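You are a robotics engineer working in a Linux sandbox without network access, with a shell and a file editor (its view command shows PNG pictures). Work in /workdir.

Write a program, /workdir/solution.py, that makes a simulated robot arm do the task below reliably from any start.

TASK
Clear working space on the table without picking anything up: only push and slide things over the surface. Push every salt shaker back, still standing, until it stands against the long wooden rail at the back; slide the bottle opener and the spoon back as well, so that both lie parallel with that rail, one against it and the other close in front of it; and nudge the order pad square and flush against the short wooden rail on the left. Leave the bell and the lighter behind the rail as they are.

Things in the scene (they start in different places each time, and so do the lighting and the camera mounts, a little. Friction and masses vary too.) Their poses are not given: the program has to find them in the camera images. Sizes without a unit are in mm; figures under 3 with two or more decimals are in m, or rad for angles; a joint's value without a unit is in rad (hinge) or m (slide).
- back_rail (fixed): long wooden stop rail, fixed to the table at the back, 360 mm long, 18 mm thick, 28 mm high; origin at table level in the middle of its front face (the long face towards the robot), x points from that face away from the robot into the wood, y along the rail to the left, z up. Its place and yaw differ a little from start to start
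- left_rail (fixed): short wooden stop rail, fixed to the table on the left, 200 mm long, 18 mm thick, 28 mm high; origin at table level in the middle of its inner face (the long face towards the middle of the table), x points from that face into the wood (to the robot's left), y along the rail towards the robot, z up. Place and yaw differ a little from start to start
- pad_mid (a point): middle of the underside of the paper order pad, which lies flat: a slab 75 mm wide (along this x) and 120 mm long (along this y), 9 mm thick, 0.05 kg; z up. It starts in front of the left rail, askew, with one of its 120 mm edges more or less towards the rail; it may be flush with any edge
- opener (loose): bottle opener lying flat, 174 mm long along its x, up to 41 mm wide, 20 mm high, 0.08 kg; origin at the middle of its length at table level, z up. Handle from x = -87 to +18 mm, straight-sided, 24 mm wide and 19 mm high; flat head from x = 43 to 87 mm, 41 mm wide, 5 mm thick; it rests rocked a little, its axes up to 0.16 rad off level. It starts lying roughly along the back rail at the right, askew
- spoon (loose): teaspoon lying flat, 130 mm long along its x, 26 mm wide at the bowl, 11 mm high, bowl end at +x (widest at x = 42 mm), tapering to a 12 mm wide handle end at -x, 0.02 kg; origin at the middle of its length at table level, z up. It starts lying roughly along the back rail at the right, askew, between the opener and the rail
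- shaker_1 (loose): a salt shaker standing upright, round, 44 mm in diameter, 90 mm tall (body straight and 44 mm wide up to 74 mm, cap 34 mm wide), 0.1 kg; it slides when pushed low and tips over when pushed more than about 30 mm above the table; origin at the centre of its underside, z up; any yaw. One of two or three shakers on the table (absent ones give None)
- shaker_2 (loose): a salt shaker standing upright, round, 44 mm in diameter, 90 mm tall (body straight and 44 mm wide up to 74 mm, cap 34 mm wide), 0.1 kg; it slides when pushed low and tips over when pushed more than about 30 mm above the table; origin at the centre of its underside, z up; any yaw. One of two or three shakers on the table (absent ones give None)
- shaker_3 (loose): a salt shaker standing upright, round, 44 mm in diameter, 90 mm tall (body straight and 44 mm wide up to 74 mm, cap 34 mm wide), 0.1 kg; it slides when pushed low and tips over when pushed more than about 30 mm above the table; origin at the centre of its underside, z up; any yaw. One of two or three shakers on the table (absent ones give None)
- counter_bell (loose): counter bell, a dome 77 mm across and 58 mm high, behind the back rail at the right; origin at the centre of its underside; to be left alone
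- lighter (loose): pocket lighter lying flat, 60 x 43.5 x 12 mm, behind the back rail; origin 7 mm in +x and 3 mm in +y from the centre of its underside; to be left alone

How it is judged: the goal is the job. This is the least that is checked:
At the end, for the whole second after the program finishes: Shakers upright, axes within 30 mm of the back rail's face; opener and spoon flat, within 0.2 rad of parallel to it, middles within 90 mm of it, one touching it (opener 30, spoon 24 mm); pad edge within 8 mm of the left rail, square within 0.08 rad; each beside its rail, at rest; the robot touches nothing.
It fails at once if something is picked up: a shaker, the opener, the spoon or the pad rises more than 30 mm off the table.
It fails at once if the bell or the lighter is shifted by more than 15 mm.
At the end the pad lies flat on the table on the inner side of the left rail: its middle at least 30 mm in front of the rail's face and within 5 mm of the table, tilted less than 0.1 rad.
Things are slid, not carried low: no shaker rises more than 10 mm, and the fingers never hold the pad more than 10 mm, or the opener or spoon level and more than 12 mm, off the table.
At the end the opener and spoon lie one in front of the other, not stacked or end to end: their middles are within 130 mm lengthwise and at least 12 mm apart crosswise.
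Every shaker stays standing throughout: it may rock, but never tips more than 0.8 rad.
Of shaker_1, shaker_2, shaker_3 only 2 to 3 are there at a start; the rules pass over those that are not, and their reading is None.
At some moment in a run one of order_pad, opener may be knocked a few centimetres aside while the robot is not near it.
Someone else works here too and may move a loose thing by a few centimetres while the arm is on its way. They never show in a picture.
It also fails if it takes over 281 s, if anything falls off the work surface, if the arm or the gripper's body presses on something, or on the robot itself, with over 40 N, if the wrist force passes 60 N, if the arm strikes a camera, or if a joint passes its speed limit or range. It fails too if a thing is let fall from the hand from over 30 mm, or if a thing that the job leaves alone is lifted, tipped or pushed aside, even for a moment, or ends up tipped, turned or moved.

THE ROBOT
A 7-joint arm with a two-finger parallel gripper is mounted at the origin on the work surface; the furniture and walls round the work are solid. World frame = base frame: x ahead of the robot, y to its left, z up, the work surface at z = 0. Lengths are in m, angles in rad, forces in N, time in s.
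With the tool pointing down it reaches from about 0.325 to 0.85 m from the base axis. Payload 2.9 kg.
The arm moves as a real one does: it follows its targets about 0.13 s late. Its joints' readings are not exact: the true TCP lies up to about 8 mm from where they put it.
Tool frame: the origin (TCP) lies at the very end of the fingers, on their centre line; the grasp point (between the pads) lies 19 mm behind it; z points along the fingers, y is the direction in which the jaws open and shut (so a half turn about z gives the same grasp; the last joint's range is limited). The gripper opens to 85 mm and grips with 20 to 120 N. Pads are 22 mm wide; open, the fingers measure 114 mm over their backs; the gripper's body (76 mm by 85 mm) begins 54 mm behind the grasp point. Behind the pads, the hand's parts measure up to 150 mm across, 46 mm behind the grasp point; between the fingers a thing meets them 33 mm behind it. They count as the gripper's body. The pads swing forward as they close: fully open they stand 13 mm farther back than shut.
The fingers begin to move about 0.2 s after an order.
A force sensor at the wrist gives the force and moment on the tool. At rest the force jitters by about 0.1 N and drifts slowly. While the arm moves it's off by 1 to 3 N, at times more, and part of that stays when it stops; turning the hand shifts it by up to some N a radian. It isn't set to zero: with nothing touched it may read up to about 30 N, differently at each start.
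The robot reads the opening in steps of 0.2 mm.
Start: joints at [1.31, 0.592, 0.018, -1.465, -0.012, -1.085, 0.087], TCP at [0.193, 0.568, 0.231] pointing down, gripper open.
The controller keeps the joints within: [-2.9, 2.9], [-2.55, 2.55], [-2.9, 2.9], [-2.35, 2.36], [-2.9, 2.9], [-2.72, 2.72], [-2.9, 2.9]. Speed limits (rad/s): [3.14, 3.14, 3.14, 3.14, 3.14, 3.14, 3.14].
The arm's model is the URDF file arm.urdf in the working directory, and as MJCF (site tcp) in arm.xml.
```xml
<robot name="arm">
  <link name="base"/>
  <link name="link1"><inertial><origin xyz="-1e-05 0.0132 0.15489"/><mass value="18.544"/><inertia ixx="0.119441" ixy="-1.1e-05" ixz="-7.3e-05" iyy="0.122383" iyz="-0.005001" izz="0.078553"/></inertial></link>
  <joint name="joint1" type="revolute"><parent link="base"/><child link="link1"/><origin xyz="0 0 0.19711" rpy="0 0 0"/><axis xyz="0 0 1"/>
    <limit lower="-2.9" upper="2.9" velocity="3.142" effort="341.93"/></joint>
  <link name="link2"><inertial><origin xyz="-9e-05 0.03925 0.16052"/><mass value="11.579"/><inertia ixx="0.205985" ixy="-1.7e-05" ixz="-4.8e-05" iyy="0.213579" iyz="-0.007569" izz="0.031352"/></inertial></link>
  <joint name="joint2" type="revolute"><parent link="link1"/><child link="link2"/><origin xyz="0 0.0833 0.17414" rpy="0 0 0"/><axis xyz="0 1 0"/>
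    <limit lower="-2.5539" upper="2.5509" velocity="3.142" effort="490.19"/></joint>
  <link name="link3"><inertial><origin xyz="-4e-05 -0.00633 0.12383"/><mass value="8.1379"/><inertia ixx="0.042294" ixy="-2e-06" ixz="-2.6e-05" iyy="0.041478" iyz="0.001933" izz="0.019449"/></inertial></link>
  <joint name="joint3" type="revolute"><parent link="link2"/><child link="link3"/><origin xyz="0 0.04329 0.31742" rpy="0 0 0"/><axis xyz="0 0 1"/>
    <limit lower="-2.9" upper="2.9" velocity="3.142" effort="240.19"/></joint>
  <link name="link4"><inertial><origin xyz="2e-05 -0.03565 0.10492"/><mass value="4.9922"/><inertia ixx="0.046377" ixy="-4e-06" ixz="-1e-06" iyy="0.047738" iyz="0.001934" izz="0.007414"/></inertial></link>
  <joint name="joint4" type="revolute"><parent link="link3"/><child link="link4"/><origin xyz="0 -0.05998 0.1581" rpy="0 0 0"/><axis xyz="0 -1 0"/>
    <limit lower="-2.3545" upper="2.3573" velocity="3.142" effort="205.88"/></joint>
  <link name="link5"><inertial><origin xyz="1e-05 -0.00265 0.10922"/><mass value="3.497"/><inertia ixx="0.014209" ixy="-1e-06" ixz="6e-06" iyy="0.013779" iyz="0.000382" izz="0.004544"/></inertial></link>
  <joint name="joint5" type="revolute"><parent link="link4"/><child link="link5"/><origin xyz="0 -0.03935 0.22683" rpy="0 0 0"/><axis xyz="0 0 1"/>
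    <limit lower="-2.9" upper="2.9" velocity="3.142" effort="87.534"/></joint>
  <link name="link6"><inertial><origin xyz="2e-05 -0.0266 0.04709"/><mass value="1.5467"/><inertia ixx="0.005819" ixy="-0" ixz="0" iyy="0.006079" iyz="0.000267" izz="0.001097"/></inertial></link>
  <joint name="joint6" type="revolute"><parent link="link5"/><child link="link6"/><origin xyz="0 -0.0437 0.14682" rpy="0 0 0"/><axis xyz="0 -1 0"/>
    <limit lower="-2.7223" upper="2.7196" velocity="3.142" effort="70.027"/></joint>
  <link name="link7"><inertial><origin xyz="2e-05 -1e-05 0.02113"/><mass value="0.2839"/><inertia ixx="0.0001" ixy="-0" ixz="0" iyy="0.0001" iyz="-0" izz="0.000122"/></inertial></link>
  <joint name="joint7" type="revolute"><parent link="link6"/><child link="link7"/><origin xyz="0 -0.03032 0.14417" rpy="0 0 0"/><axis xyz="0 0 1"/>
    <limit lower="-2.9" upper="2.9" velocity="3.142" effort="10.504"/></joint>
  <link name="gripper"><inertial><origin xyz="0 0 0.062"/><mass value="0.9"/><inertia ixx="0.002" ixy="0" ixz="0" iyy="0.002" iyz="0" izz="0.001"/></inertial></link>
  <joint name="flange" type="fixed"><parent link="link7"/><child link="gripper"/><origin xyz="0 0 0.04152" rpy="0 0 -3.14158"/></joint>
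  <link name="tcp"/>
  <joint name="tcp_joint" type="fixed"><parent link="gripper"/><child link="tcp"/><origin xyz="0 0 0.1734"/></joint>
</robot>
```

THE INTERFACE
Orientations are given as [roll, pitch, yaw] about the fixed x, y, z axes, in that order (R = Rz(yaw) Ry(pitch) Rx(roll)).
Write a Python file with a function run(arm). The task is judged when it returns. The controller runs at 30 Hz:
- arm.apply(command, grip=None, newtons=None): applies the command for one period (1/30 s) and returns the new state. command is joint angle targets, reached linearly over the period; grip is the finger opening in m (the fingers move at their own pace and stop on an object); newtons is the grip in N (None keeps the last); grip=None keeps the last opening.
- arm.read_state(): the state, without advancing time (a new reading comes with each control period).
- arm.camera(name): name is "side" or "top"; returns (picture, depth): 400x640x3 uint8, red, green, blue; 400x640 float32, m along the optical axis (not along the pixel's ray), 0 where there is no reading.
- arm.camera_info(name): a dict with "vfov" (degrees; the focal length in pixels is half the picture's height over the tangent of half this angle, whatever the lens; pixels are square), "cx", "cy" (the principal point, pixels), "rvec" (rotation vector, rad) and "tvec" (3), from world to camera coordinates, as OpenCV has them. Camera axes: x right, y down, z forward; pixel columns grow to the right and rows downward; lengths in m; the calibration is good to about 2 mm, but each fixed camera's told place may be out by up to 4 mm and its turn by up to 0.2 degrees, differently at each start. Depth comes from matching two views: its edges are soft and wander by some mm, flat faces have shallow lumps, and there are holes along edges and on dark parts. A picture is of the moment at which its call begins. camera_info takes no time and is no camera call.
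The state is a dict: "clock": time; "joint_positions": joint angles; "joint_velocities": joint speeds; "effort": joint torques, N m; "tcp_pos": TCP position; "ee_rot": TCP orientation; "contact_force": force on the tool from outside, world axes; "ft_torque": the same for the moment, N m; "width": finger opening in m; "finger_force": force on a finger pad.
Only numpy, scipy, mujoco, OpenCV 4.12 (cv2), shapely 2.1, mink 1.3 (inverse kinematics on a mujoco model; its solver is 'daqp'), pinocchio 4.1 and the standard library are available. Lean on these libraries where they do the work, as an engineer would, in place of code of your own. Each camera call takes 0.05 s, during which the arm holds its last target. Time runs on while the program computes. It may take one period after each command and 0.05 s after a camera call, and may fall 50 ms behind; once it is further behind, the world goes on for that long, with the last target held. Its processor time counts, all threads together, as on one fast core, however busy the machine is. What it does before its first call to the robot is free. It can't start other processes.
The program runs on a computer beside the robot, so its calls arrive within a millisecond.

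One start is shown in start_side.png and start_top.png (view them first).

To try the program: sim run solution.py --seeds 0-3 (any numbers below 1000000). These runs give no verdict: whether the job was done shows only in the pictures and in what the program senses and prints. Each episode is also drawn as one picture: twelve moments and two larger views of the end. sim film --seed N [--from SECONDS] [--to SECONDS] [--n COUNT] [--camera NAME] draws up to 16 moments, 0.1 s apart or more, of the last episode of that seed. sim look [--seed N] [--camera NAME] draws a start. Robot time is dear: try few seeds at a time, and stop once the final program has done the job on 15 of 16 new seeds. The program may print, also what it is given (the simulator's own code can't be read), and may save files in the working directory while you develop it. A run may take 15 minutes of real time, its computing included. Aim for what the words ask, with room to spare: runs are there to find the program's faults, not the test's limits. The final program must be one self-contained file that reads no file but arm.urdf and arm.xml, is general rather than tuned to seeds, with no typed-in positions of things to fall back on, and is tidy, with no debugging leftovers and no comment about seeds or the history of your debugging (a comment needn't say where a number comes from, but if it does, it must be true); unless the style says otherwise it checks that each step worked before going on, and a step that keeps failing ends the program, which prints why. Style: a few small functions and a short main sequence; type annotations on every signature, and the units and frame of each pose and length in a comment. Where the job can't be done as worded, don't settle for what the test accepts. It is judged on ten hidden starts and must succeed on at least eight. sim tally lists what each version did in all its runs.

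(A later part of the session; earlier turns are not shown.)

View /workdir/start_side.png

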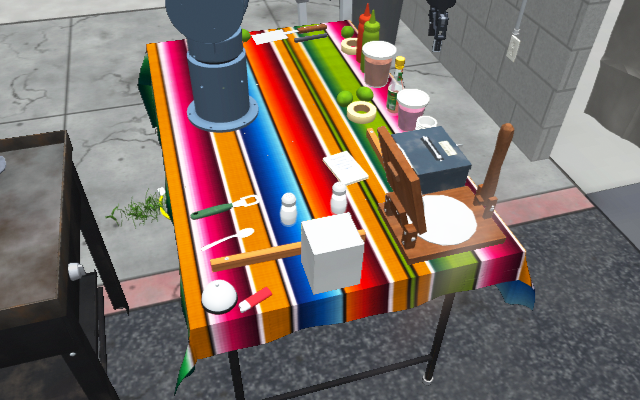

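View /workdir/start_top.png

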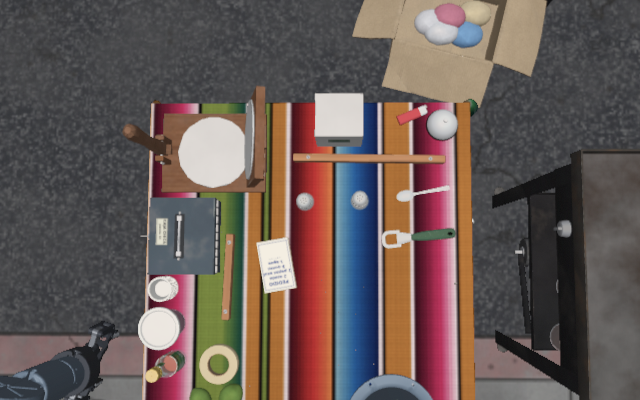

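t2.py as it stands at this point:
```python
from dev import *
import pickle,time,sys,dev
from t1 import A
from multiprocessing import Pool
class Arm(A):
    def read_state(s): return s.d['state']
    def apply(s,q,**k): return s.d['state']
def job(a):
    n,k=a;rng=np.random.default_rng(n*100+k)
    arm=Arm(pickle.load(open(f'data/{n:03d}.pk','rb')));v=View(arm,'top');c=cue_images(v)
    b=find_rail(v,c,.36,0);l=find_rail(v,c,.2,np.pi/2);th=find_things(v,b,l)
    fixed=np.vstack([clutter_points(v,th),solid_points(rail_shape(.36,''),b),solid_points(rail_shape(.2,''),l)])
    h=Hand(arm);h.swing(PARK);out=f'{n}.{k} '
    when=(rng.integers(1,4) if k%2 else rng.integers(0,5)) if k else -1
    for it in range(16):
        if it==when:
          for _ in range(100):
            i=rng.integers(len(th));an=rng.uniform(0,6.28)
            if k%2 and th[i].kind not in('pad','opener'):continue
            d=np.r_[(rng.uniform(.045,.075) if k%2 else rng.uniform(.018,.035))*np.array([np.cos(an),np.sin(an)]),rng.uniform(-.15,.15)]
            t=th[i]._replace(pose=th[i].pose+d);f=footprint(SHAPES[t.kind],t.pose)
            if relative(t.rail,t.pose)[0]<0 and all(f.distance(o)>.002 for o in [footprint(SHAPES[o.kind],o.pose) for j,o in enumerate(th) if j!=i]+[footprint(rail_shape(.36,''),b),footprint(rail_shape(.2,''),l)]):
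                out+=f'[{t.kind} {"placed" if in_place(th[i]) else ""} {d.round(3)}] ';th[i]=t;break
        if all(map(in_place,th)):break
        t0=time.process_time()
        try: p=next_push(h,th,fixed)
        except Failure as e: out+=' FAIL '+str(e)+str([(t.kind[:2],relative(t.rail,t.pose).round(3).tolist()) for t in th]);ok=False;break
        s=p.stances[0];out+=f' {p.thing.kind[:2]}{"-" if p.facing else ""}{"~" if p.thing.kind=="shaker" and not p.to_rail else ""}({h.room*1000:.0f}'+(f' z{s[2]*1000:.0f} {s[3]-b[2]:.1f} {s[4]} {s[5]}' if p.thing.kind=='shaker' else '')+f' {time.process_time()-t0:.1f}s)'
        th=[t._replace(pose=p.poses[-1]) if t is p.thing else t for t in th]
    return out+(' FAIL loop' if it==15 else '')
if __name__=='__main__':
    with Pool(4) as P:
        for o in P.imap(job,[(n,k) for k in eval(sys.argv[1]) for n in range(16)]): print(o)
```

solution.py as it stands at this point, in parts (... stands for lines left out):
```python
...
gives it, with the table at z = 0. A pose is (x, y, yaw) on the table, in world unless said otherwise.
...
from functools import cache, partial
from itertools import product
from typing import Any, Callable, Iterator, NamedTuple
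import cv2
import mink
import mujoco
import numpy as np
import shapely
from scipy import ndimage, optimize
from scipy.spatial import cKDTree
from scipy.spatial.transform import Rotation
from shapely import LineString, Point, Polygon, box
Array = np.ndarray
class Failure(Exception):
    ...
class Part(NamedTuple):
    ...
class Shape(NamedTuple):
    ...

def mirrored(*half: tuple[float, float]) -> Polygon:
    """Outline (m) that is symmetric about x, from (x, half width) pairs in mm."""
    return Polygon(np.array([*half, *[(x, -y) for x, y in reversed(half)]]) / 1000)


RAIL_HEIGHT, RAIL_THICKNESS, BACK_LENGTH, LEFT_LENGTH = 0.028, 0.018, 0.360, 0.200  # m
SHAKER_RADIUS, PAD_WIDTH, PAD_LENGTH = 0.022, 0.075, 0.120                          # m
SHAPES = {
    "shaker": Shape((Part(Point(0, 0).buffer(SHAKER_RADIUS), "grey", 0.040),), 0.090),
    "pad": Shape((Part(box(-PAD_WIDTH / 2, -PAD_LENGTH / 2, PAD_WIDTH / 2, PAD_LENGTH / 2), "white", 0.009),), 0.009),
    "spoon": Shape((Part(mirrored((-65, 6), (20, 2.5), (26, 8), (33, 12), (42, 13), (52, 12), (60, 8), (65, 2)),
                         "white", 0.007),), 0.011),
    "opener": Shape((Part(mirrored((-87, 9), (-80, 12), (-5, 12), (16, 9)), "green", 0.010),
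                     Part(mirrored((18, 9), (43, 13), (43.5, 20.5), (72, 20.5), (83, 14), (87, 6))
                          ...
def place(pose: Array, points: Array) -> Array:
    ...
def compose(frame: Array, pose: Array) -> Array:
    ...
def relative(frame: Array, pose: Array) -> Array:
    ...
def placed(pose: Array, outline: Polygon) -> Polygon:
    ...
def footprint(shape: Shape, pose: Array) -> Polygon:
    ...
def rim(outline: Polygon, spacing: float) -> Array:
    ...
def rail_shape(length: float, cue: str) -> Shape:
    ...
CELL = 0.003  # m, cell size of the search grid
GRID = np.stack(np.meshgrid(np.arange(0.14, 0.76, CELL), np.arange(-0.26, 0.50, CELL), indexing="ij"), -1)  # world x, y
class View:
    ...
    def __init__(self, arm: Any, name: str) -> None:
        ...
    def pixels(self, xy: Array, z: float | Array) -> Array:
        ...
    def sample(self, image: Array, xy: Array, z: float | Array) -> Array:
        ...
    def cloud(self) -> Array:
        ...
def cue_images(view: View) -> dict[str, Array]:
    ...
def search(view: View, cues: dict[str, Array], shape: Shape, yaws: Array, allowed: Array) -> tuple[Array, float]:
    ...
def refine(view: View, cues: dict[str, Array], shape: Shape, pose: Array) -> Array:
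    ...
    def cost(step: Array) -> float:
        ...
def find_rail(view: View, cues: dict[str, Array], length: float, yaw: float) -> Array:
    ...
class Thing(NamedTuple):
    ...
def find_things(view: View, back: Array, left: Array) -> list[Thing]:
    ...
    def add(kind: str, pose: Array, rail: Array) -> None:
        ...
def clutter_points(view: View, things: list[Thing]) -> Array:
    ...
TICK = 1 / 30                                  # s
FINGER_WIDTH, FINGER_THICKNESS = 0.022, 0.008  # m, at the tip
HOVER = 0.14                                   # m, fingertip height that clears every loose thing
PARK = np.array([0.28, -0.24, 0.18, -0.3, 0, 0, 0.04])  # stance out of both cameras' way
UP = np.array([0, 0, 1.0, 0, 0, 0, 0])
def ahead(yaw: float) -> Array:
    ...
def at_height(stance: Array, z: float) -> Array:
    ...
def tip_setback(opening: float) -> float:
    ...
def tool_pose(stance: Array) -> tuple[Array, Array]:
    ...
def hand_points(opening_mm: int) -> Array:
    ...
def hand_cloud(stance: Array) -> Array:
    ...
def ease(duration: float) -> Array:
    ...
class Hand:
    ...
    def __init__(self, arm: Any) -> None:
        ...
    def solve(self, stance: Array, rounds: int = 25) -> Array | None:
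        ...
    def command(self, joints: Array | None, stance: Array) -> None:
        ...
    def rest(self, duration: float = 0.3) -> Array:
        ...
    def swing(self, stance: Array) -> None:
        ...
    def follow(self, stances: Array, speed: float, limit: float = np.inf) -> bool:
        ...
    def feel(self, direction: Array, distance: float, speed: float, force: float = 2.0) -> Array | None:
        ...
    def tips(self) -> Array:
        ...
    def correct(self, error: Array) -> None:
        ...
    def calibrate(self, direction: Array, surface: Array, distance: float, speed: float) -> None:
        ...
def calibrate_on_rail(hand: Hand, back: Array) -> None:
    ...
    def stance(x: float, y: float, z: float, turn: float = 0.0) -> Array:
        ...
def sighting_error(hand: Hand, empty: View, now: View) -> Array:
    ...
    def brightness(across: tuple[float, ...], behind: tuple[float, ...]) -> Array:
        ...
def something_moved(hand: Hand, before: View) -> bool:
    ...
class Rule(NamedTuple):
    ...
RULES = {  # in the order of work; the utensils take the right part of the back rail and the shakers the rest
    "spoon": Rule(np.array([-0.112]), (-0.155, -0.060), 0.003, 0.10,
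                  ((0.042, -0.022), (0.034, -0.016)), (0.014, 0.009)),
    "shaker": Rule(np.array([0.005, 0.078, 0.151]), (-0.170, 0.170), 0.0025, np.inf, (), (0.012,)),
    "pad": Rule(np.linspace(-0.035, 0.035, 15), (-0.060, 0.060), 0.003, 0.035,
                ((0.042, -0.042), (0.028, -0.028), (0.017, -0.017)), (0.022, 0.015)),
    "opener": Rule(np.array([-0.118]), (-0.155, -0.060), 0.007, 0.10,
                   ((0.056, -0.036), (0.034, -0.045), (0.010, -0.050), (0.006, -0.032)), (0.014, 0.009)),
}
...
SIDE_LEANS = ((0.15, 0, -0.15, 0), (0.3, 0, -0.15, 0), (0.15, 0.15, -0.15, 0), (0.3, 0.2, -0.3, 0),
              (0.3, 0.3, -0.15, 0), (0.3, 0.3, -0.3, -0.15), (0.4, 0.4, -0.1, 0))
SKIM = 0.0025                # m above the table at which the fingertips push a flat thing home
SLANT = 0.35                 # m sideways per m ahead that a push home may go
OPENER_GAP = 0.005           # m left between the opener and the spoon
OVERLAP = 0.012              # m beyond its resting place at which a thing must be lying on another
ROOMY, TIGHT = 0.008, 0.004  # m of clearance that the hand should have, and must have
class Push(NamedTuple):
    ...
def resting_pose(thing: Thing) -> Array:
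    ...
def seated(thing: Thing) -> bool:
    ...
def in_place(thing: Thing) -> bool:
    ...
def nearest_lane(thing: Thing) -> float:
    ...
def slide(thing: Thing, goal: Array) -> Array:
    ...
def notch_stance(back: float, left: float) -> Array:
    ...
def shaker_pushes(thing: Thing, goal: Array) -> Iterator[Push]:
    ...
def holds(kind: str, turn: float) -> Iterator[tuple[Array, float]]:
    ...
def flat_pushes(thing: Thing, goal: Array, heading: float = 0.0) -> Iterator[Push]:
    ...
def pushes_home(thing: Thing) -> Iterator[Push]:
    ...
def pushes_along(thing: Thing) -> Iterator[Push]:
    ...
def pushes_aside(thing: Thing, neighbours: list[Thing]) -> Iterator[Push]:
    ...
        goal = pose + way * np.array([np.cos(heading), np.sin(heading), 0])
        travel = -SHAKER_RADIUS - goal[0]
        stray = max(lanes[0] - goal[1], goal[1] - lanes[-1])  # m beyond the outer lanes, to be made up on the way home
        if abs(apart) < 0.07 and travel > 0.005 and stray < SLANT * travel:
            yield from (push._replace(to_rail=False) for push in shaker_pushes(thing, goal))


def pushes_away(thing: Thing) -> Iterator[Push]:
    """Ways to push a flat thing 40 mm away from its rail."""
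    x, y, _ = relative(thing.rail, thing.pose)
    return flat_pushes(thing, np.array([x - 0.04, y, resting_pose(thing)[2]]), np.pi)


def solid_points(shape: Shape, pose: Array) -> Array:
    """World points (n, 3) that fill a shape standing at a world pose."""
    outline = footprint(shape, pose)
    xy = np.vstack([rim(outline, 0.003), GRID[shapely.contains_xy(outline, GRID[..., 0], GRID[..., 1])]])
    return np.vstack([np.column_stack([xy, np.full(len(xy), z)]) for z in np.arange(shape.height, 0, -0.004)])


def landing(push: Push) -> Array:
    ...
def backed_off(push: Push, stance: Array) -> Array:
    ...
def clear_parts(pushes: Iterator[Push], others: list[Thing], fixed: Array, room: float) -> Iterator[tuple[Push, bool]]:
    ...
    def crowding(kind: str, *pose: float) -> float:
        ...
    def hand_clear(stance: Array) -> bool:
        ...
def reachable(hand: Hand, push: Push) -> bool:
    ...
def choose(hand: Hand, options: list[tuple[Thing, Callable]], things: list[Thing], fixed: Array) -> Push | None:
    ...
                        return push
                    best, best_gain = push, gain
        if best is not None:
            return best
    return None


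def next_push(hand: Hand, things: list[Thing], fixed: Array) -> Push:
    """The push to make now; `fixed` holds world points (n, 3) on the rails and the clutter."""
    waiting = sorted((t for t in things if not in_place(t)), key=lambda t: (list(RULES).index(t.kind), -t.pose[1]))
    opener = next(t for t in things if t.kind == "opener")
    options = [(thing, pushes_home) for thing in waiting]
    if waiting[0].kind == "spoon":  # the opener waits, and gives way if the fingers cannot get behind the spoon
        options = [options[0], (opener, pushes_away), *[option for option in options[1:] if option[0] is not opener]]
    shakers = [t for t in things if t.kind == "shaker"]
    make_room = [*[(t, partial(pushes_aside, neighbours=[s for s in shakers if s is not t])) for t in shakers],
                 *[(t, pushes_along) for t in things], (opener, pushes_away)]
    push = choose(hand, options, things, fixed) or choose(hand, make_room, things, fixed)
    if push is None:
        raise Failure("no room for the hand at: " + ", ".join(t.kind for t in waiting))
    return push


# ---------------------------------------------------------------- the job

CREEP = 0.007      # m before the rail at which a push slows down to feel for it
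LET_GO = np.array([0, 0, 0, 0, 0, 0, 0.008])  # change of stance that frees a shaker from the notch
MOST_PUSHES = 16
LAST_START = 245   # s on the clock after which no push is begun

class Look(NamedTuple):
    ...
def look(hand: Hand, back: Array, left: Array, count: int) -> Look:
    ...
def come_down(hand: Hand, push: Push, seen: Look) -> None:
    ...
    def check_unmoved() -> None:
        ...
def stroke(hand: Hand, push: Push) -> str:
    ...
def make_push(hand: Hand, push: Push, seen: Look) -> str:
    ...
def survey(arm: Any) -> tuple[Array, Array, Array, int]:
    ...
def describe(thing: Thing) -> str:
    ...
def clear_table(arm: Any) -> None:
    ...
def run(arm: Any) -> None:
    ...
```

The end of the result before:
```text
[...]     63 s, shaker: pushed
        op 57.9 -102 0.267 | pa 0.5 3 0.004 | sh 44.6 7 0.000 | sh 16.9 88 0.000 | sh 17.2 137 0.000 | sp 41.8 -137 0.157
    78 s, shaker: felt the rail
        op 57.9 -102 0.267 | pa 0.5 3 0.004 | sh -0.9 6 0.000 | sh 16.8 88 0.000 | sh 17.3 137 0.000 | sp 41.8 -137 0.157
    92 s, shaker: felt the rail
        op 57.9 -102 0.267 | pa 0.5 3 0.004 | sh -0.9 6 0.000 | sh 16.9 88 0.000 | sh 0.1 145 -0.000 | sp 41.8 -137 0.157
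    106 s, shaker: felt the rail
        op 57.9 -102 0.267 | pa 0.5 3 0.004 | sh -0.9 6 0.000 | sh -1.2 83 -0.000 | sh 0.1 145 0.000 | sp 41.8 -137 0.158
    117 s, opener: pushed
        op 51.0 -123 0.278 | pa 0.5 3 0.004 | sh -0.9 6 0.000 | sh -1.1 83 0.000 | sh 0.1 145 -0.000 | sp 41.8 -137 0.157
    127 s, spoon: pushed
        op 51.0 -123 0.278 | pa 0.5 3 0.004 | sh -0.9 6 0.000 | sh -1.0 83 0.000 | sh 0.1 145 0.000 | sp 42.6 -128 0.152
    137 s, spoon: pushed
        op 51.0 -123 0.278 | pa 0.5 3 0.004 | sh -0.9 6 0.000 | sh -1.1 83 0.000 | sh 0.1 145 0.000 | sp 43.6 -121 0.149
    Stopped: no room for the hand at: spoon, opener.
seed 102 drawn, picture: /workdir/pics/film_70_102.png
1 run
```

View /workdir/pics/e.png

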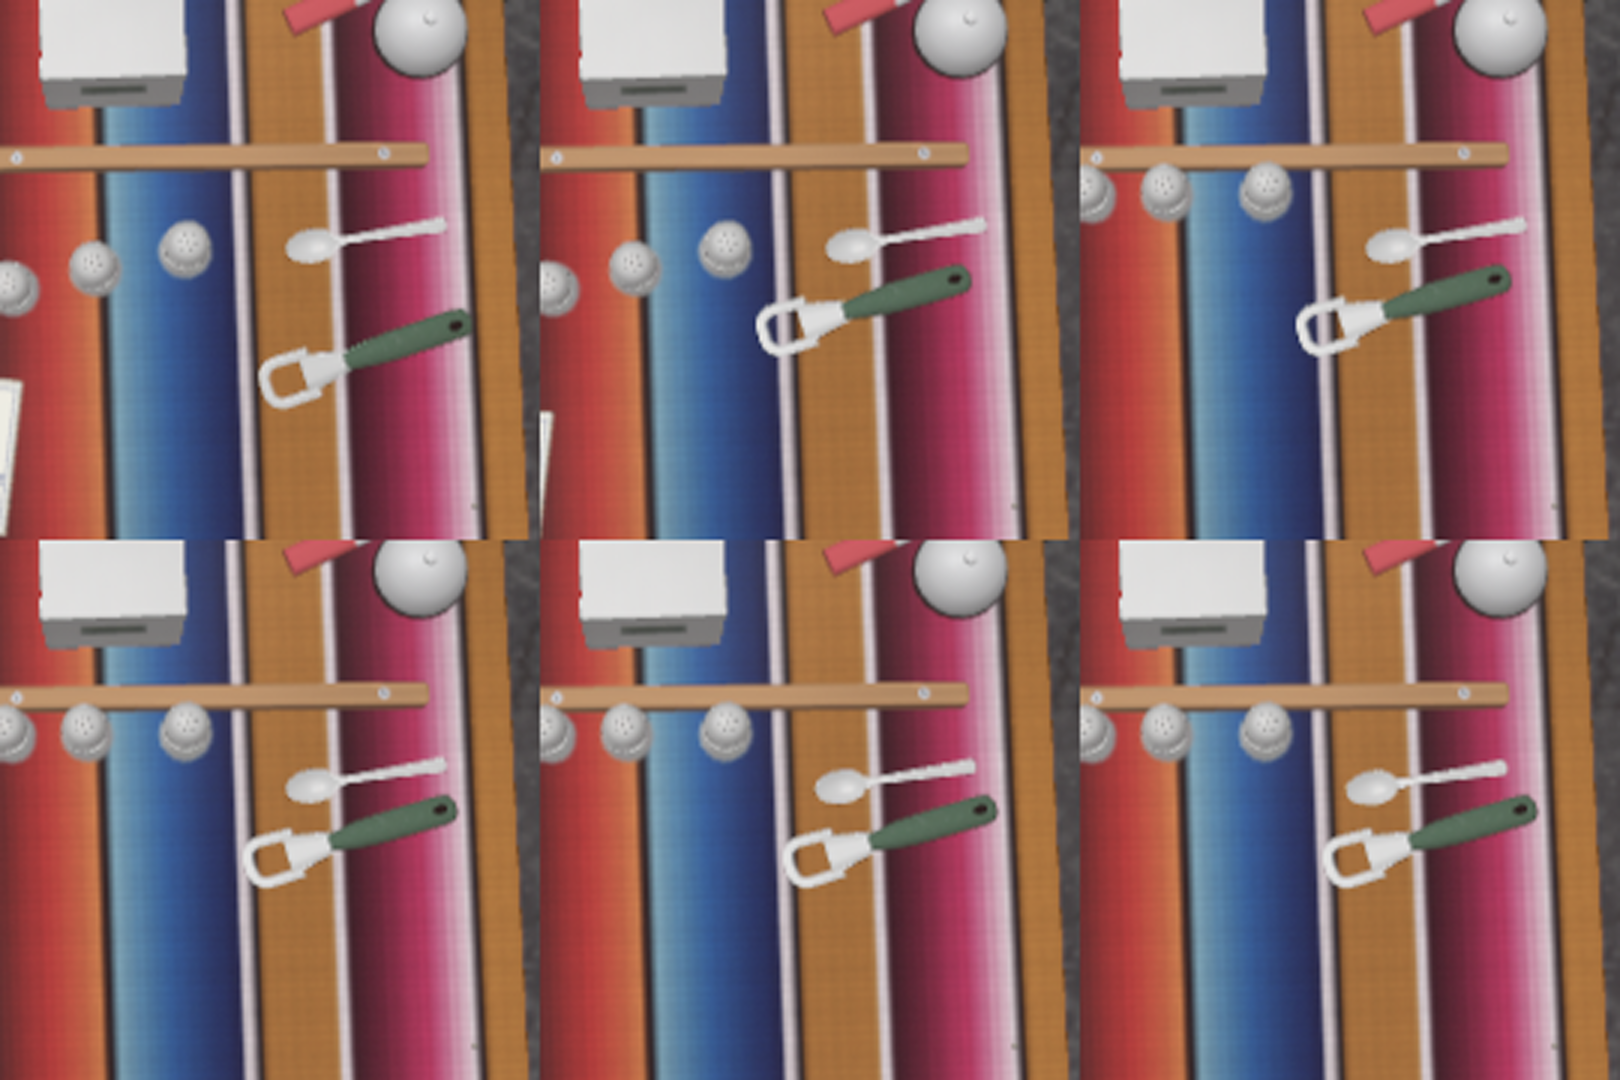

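```bash
cd /workdir; python - <<'E'
s=open('full.py').read()
a=s.index('def pushes_away');b=s.index('def solid_points')
s=s[:a]+'''def pushes_away(opener: Thing) -> Iterator[Push]:
    """Ways to push the opener 40 mm away from its rail with the inside of one finger.

    The jaws stay open astride its handle and higher than the spoon, so this needs no gap between the two.
    """
    pose, play = relative(opener.rail, opener.pose), 0.010  # m between the handle and each finger on the way down
    skew = pose[2] - resting_pose(opener)[2]
    poses = slide(opener, pose - 0.04 * np.array([np.cos(skew), np.sin(skew), 0]))
    yaw, z = opener.rail[2] + skew + np.pi / 2, SHAPES["spoon"].height + 0.002
    to_tips = play * ahead(yaw + np.pi / 2) + FINGER_WIDTH / 2 * ahead(yaw)
    for station in (-0.015, -0.035):  # m along the opener
        stances = np.array([[*place(at, [station, 0]), z, yaw, 0, 0, HANDLE_WIDTH + 2 * play] for at in poses])
        yield Push(opener, poses, stances + to_tips, np.pi / 2, play, False)


'''+s[b:]
a=s.index('def next_push');b=s.index('# ---------------------------------------------------------------- the job')
s=s[:a]+'''def attempts(things: list[Thing]) -> Iterator[tuple[list[tuple[Thing, Callable]], list[Thing]]]:
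    """What to try, best first: things with the sort of push for each, and the things that the hand must keep off."""
    waiting = sorted((t for t in things if not in_place(t)), key=lambda t: (list(RULES).index(t.kind), -t.pose[1]))
    kinds = {t.kind for t in waiting}
    spoon, opener, pad = (next(t for t in things if t.kind == kind) for kind in ("spoon", "opener", "pad"))
    shakers = [t for t in things if t.kind == "shaker"]
    if "spoon" in kinds:  # the opener waits, and gives way if the fingers cannot get behind the spoon
        yield [(spoon, pushes_home)], things
        if footprint(SHAPES["spoon"], spoon.pose).distance(footprint(SHAPES["opener"], opener.pose)) < 0.05:
            yield [(opener, pushes_away)], [pad, *shakers]
        waiting = [t for t in waiting if t.kind in ("shaker", "pad")]
    yield [(t, pushes_home) for t in waiting], things
    if kinds != {"pad"}:  # things are in each other's way: make room
        yield [(t, partial(pushes_aside, neighbours=[s for s in shakers if s is not t])) for t in shakers], things
        yield [(opener, pushes_along)], things
        yield [(opener, pushes_away)], [pad, *shakers]


def next_push(hand: Hand, things: list[Thing], fixed: Array) -> Push:
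    """The push to make now; `fixed` holds world points (n, 3) on the rails and the clutter."""
    for options, obstacles in attempts(things):
        if push := choose(hand, options, obstacles, fixed):
            return push
    raise Failure("no room for the hand at: " + ", ".join(t.kind for t in things if not in_place(t)))


'''+s[b:]
old='SHAKER_RADIUS, PAD_WIDTH, PAD_LENGTH = 0.022, 0.075, 0.120                          # m'
assert old in s
s=s.replace(old,'SHAKER_RADIUS, PAD_WIDTH, PAD_LENGTH, HANDLE_WIDTH = 0.022, 0.075, 0.120, 0.024     # m')
open('full.py','w').write(s)
s=open('t2.py').read().replace("rng.integers(1,4) if k%2","rng.integers(0,3) if k%2");open('t2.py','w').write(s)
E
cat full.py dbg.py > dev.py
cat full.py dbg.py > exp.py; cat >> exp.py <<'E'
def run(arm):
    global OPENER_GAP
    back, left, fixed, count = survey(arm);hand=Hand(arm);hand.swing(PARK);calibrate_on_rail(hand,back)
    def go(kind,fn):
        seen=look(hand,back,left,count);t=next(x for x in seen.things if x.kind==kind)
        p=choose(hand,[(t,fn)],[x for x in seen.things if x.kind!='spoon' or fn is not pushes_away],fixed)
        print(kind,fn.__name__,p and make_push(hand,p,seen))
    go('spoon',pushes_home);go('opener',pushes_home);go('opener',pushes_away);go('opener',pushes_away);look(hand,back,left,count)
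E
sim run dev.py --seeds 102 | grep -v "calib\|sight\|felt at"; sim run exp.py --seeds 4 | grep -v "calib\|felt at"
export OMP_NUM_THREADS=1; python t2.py "[0,21,23,25,27,29,31,33,22,24]" > o; grep -c . o; grep -c 'op-' o; grep FAIL o | sed 's/([48] [^)]*)//g'; awk '{print gsub(/s\)/,"")}' o | sort -n | uniq -c
```

```text
seed 102: ran (155.87 s, 12.03 s of it while the program computed)
  peaks (forces smoothed over 0.04 s; joint_speed as a share of its limit): {'wrist_N': 12.76, 'joint_speed': 0.45}; upsets: ['order_pad was moved 26 mm at 2.1 s', 'opener knocked at 17.0 s']
  printed:
    log 666072
        op 57.9 -102 0.267 | pa 81.3 1 -0.144 | sh 44.6 7 0.000 | sh 58.5 76 0.000 | sh 73.5 143 -0.000 | sp 41.8 -137 0.157
    29 s, opener: pushed
        op 97.9 -116 0.393 | pa 81.3 1 -0.143 | sh 44.6 7 0.000 | sh 58.5 76 0.000 | sh 73.5 143 -0.000 | sp 41.8 -137 0.157
    45 s, spoon: felt the rail
        op 97.9 -116 0.393 | pa 81.3 1 -0.143 | sh 44.6 7 0.000 | sh 58.5 76 0.000 | sh 73.5 143 0.000 | sp -2.5 -120 0.077
    63 s, pad: felt the rail
        op 97.9 -116 0.393 | pa 0.4 3 0.002 | sh 44.6 7 0.000 | sh 58.5 76 0.000 | sh 73.5 143 -0.000 | sp -2.5 -121 0.077
    81 s, opener: pushed
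        op 1.0 -116 0.015 | pa 0.4 3 0.002 | sh 44.6 7 0.000 | sh 58.4 76 0.000 | sh 73.5 143 -0.000 | sp -2.5 -121 0.077
    94 s, shaker: pushed
        op 1.0 -116 0.015 | pa 0.4 3 0.003 | sh 44.6 7 0.000 | sh 58.4 76 0.000 | sh 17.2 137 -0.000 | sp -2.5 -121 0.078
    108 s, shaker: pushed
        op 1.0 -116 0.015 | pa 0.4 3 0.002 | sh 44.6 7 0.000 | sh 17.4 64 0.000 | sh 17.2 137 0.000 | sp -2.5 -121 0.078
    123 s, shaker: felt the rail
        op 1.0 -116 0.015 | pa 0.4 3 0.002 | sh 44.6 7 0.000 | sh 17.4 64 0.000 | sh -0.2 145 0.000 | sp -2.5 -120 0.078
    137 s, shaker: felt the rail
        op 1.0 -116 0.015 | pa 0.4 3 0.002 | sh 44.6 7 0.000 | sh -1.6 71 0.000 | sh -0.2 145 0.000 | sp -2.5 -121 0.078
    152 s, shaker: felt the rail
        op 1.0 -116 0.015 | pa 0.4 3 0.002 | sh -0.6 6 0.000 | sh -1.7 71 0.000 | sh -0.2 145 0.000 | sp -2.5 -121 0.078
    Done. Seen from their rails (distance of the middle, angle off square): shaker 22 mm 0.00 rad; shaker 20 mm 0.00 rad; shaker 21 mm 0.00 rad; pad 38 mm 0.00 rad; opener 52 mm 0.01 rad; spoon 11 mm 0.08 rad;
seed 102 drawn, picture: /workdir/pics/film_71_102.png
1 run
seed 4: ran (77.68 s, 5.39 s of it while the program computed)
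  peaks (forces smoothed over 0.04 s; joint_speed as a share of its limit): {'wrist_N': 12.09, 'joint_speed': 0.45}
  printed:
        op 119.2 -134 -0.042 | pa 72.3 -23 0.003 | sh 75.8 12 0.000 | sh 105.2 137 0.000 | sp 54.2 -115 0.106
    spoon pushes_home felt the rail
        op 119.2 -134 -0.041 | pa 72.3 -23 0.003 | sh 75.8 12 0.000 | sh 105.3 137 0.000 | sp -3.2 -110 0.065
    opener pushes_home pushed
        op 0.1 -118 0.013 | pa 72.3 -22 0.003 | sh 75.9 12 0.000 | sh 105.2 137 0.000 | sp -3.2 -110 0.065
    opener pushes_away pushed
        op 40.0 -120 0.173 | pa 72.3 -23 0.003 | sh 75.9 12 0.000 | sh 105.3 137 0.000 | sp -3.2 -110 0.065
    opener pushes_away pushed
        op 81.6 -132 0.470 | pa 72.3 -23 0.003 | sh 75.8 12 0.000 | sh 105.3 137 0.000 | sp -3.2 -110 0.065
seed 4 drawn, picture: /workdir/pics/film_72_4.png
1 run
160
10
8.22  sp sh sh[shaker placed [-0.007  0.031  0.029]]  sh sh pa op op- op op- op op- op op- op op- FAIL loop
     53 5
     24 6
      4 7
     42 8
     29 9
      6 10
      1 11
      1 16
```

```bash
cd /workdir; python - <<'E'
s=open('full.py').read()
def rep(a,b):
    global s
    assert a in s,a
    s=s.replace(a,b)
rep("for station in (-0.015, -0.035):  # m along the opener","for station in (-0.032, -0.018):  # m along the opener")
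rep('''        yield [(opener, pushes_along)], things
        yield [(opener, pushes_away)]''','''        yield [(opener, pushes_along)], things
    if "opener" in kinds:
        yield [(opener, pushes_away)]''')
open('full.py','w').write(s)
E
grep -v '#DEBUG' full.py > solution.py; awk 'length>120{print FNR}' solution.py; grep -n -i "debug\|seed\|report(" solution.py; sim run solution.py --seeds 200-207 | sed 's/(forces smoothed[^)]*)//; s/Seen from their rails ([^)]*)//' | grep -v "drawn\|printed"
```

```text
seed 200: ran (105.73 s, 5.53 s of it while the program computed)
  peaks : {'wrist_N': 14.27, 'joint_speed': 0.45}
    35 s, spoon: felt the rail
    50 s, shaker: felt the rail
    67 s, shaker: felt the rail
    85 s, pad: felt the rail
    102 s, opener: pushed
    Done. : shaker 20 mm 0.00 rad; shaker 22 mm 0.00 rad; pad 38 mm 0.01 rad; opener 53 mm 0.01 rad; spoon 10 mm 0.07 rad;
seed 201: ran (153.59 s, 18.43 s of it while the program computed)
  peaks : {'wrist_N': 10.73, 'joint_speed': 0.45}; upsets: ['opener knocked at 13.9 s']
    35 s, spoon: felt the rail
    54 s, pad: felt the rail
    74 s, opener: pushed
    88 s, shaker: pushed
    104 s, shaker: pushed
    119 s, shaker: felt the rail
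    133 s, shaker: felt the rail
    149 s, shaker: felt the rail
    Done. : shaker 21 mm 0.00 rad; shaker 19 mm 0.00 rad; shaker 22 mm 0.00 rad; pad 38 mm 0.00 rad; opener 54 mm 0.02 rad; spoon 10 mm 0.06 rad;
seed 202: ran (207.92 s, 13.28 s of it while the program computed)
  peaks : {'wrist_N': 20.35, 'joint_speed': 0.45}; upsets: ['order_pad knocked at 33.7 s']
    35 s, spoon: felt the rail
    50 s, shaker: felt the rail
    67 s, shaker: felt the rail
    84 s, shaker: felt the rail
    98 s, pad: blocked
    113 s, pad: blocked
    128 s, pad: blocked
    143 s, pad: blocked
    158 s, pad: blocked
    172 s, pad: blocked
    187 s, pad: blocked
    204 s, opener: pushed
    Done. : shaker 21 mm 0.00 rad; shaker 22 mm 0.00 rad; shaker 22 mm 0.00 rad; pad 38 mm 0.00 rad; opener 53 mm 0.01 rad; spoon 10 mm 0.07 rad;
seed 203: ran (133.77 s, 16.95 s of it while the program computed)
  peaks : {'wrist_N': 13.22, 'joint_speed': 0.45}; upsets: ['opener knocked at 17.3 s', 'order_pad was moved 23 mm at 40.9 s']
    35 s, spoon: felt the rail
    42 s, pad: broken off, something has moved
    61 s, pad: felt the rail
    81 s, opener: pushed
    97 s, shaker: pushed
    115 s, shaker: felt the rail
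    129 s, shaker: felt the rail
    Done. : shaker 22 mm 0.00 rad; shaker 22 mm 0.00 rad; pad 38 mm 0.00 rad; opener 51 mm 0.01 rad; spoon 9 mm 0.07 rad;
seed 204: ran (170.47 s, 17.94 s of it while the program computed)
  peaks : {'wrist_N': 13.31, 'joint_speed': 0.45}; upsets: ['order_pad knocked at 23.8 s']
    26 s, spoon: broken off, something has moved
    42 s, spoon: felt the rail
    61 s, pad: felt the rail
    80 s, opener: pushed
    94 s, shaker: pushed
    109 s, shaker: pushed
    126 s, shaker: felt the rail
    138 s, shaker: pushed
    152 s, shaker: felt the rail
    166 s, shaker: felt the rail
    Done. : shaker 21 mm 0.00 rad; shaker 19 mm 0.00 rad; shaker 20 mm 0.00 rad; pad 37 mm 0.00 rad; opener 52 mm 0.01 rad; spoon 9 mm 0.06 rad;
seed 205: ran (175.32 s, 22.88 s of it while the program computed)
  peaks : {'wrist_N': 11.38, 'joint_speed': 0.45}; upsets: ['order_pad knocked at 13.4 s', 'order_pad was moved 21 mm at 41.2 s']
    35 s, spoon: felt the rail
    42 s, pad: broken off, something has moved
    63 s, pad: felt the rail
    83 s, opener: pushed
    97 s, shaker: pushed
    113 s, shaker: pushed
    127 s, shaker: pushed
    142 s, shaker: felt the rail
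    156 s, shaker: felt the rail
    171 s, shaker: felt the rail
    Done. : shaker 22 mm 0.00 rad; shaker 20 mm 0.00 rad; shaker 19 mm 0.00 rad; pad 38 mm 0.00 rad; opener 51 mm 0.01 rad; spoon 8 mm 0.07 rad;
seed 206: ran (195.03 s, 21.45 s of it while the program computed)
  peaks : {'wrist_N': 11.01, 'joint_speed': 0.45}; upsets: ['order_pad was moved 22 mm at 39.7 s', 'opener knocked at 59.9 s']
    34 s, spoon: felt the rail
    41 s, pad: broken off, something has moved
    60 s, pad: felt the rail
    82 s, opener: pushed
    95 s, shaker: pushed
    110 s, shaker: pushed
    126 s, shaker: pushed
    136 s, shaker: pushed
    148 s, shaker: pushed
    163 s, shaker: felt the rail
    177 s, shaker: felt the rail
    191 s, shaker: felt the rail
    Done. : shaker 22 mm 0.00 rad; shaker 22 mm 0.00 rad; shaker 21 mm 0.00 rad; pad 37 mm 0.01 rad; opener 52 mm 0.02 rad; spoon 10 mm 0.07 rad;
seed 207: ran (180.43 s, 21.75 s of it while the program computed)
  peaks : {'wrist_N': 10.3, 'joint_speed': 0.45}; upsets: ['order_pad was moved 16 mm at 1.8 s', 'opener knocked at 46.0 s']
    36 s, spoon: felt the rail
    50 s, pad: broken off, something has moved
    68 s, pad: felt the rail
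    87 s, opener: pushed
    102 s, shaker: pushed
    119 s, shaker: pushed
    136 s, shaker: felt the rail
    148 s, shaker: pushed
    162 s, shaker: felt the rail
    176 s, shaker: felt the rail
    Done. : shaker 21 mm 0.00 rad; shaker 22 mm 0.00 rad; shaker 20 mm 0.00 rad; pad 37 mm 0.01 rad; opener 53 mm 0.01 rad; spoon 10 mm 0.07 rad;
8 run
```

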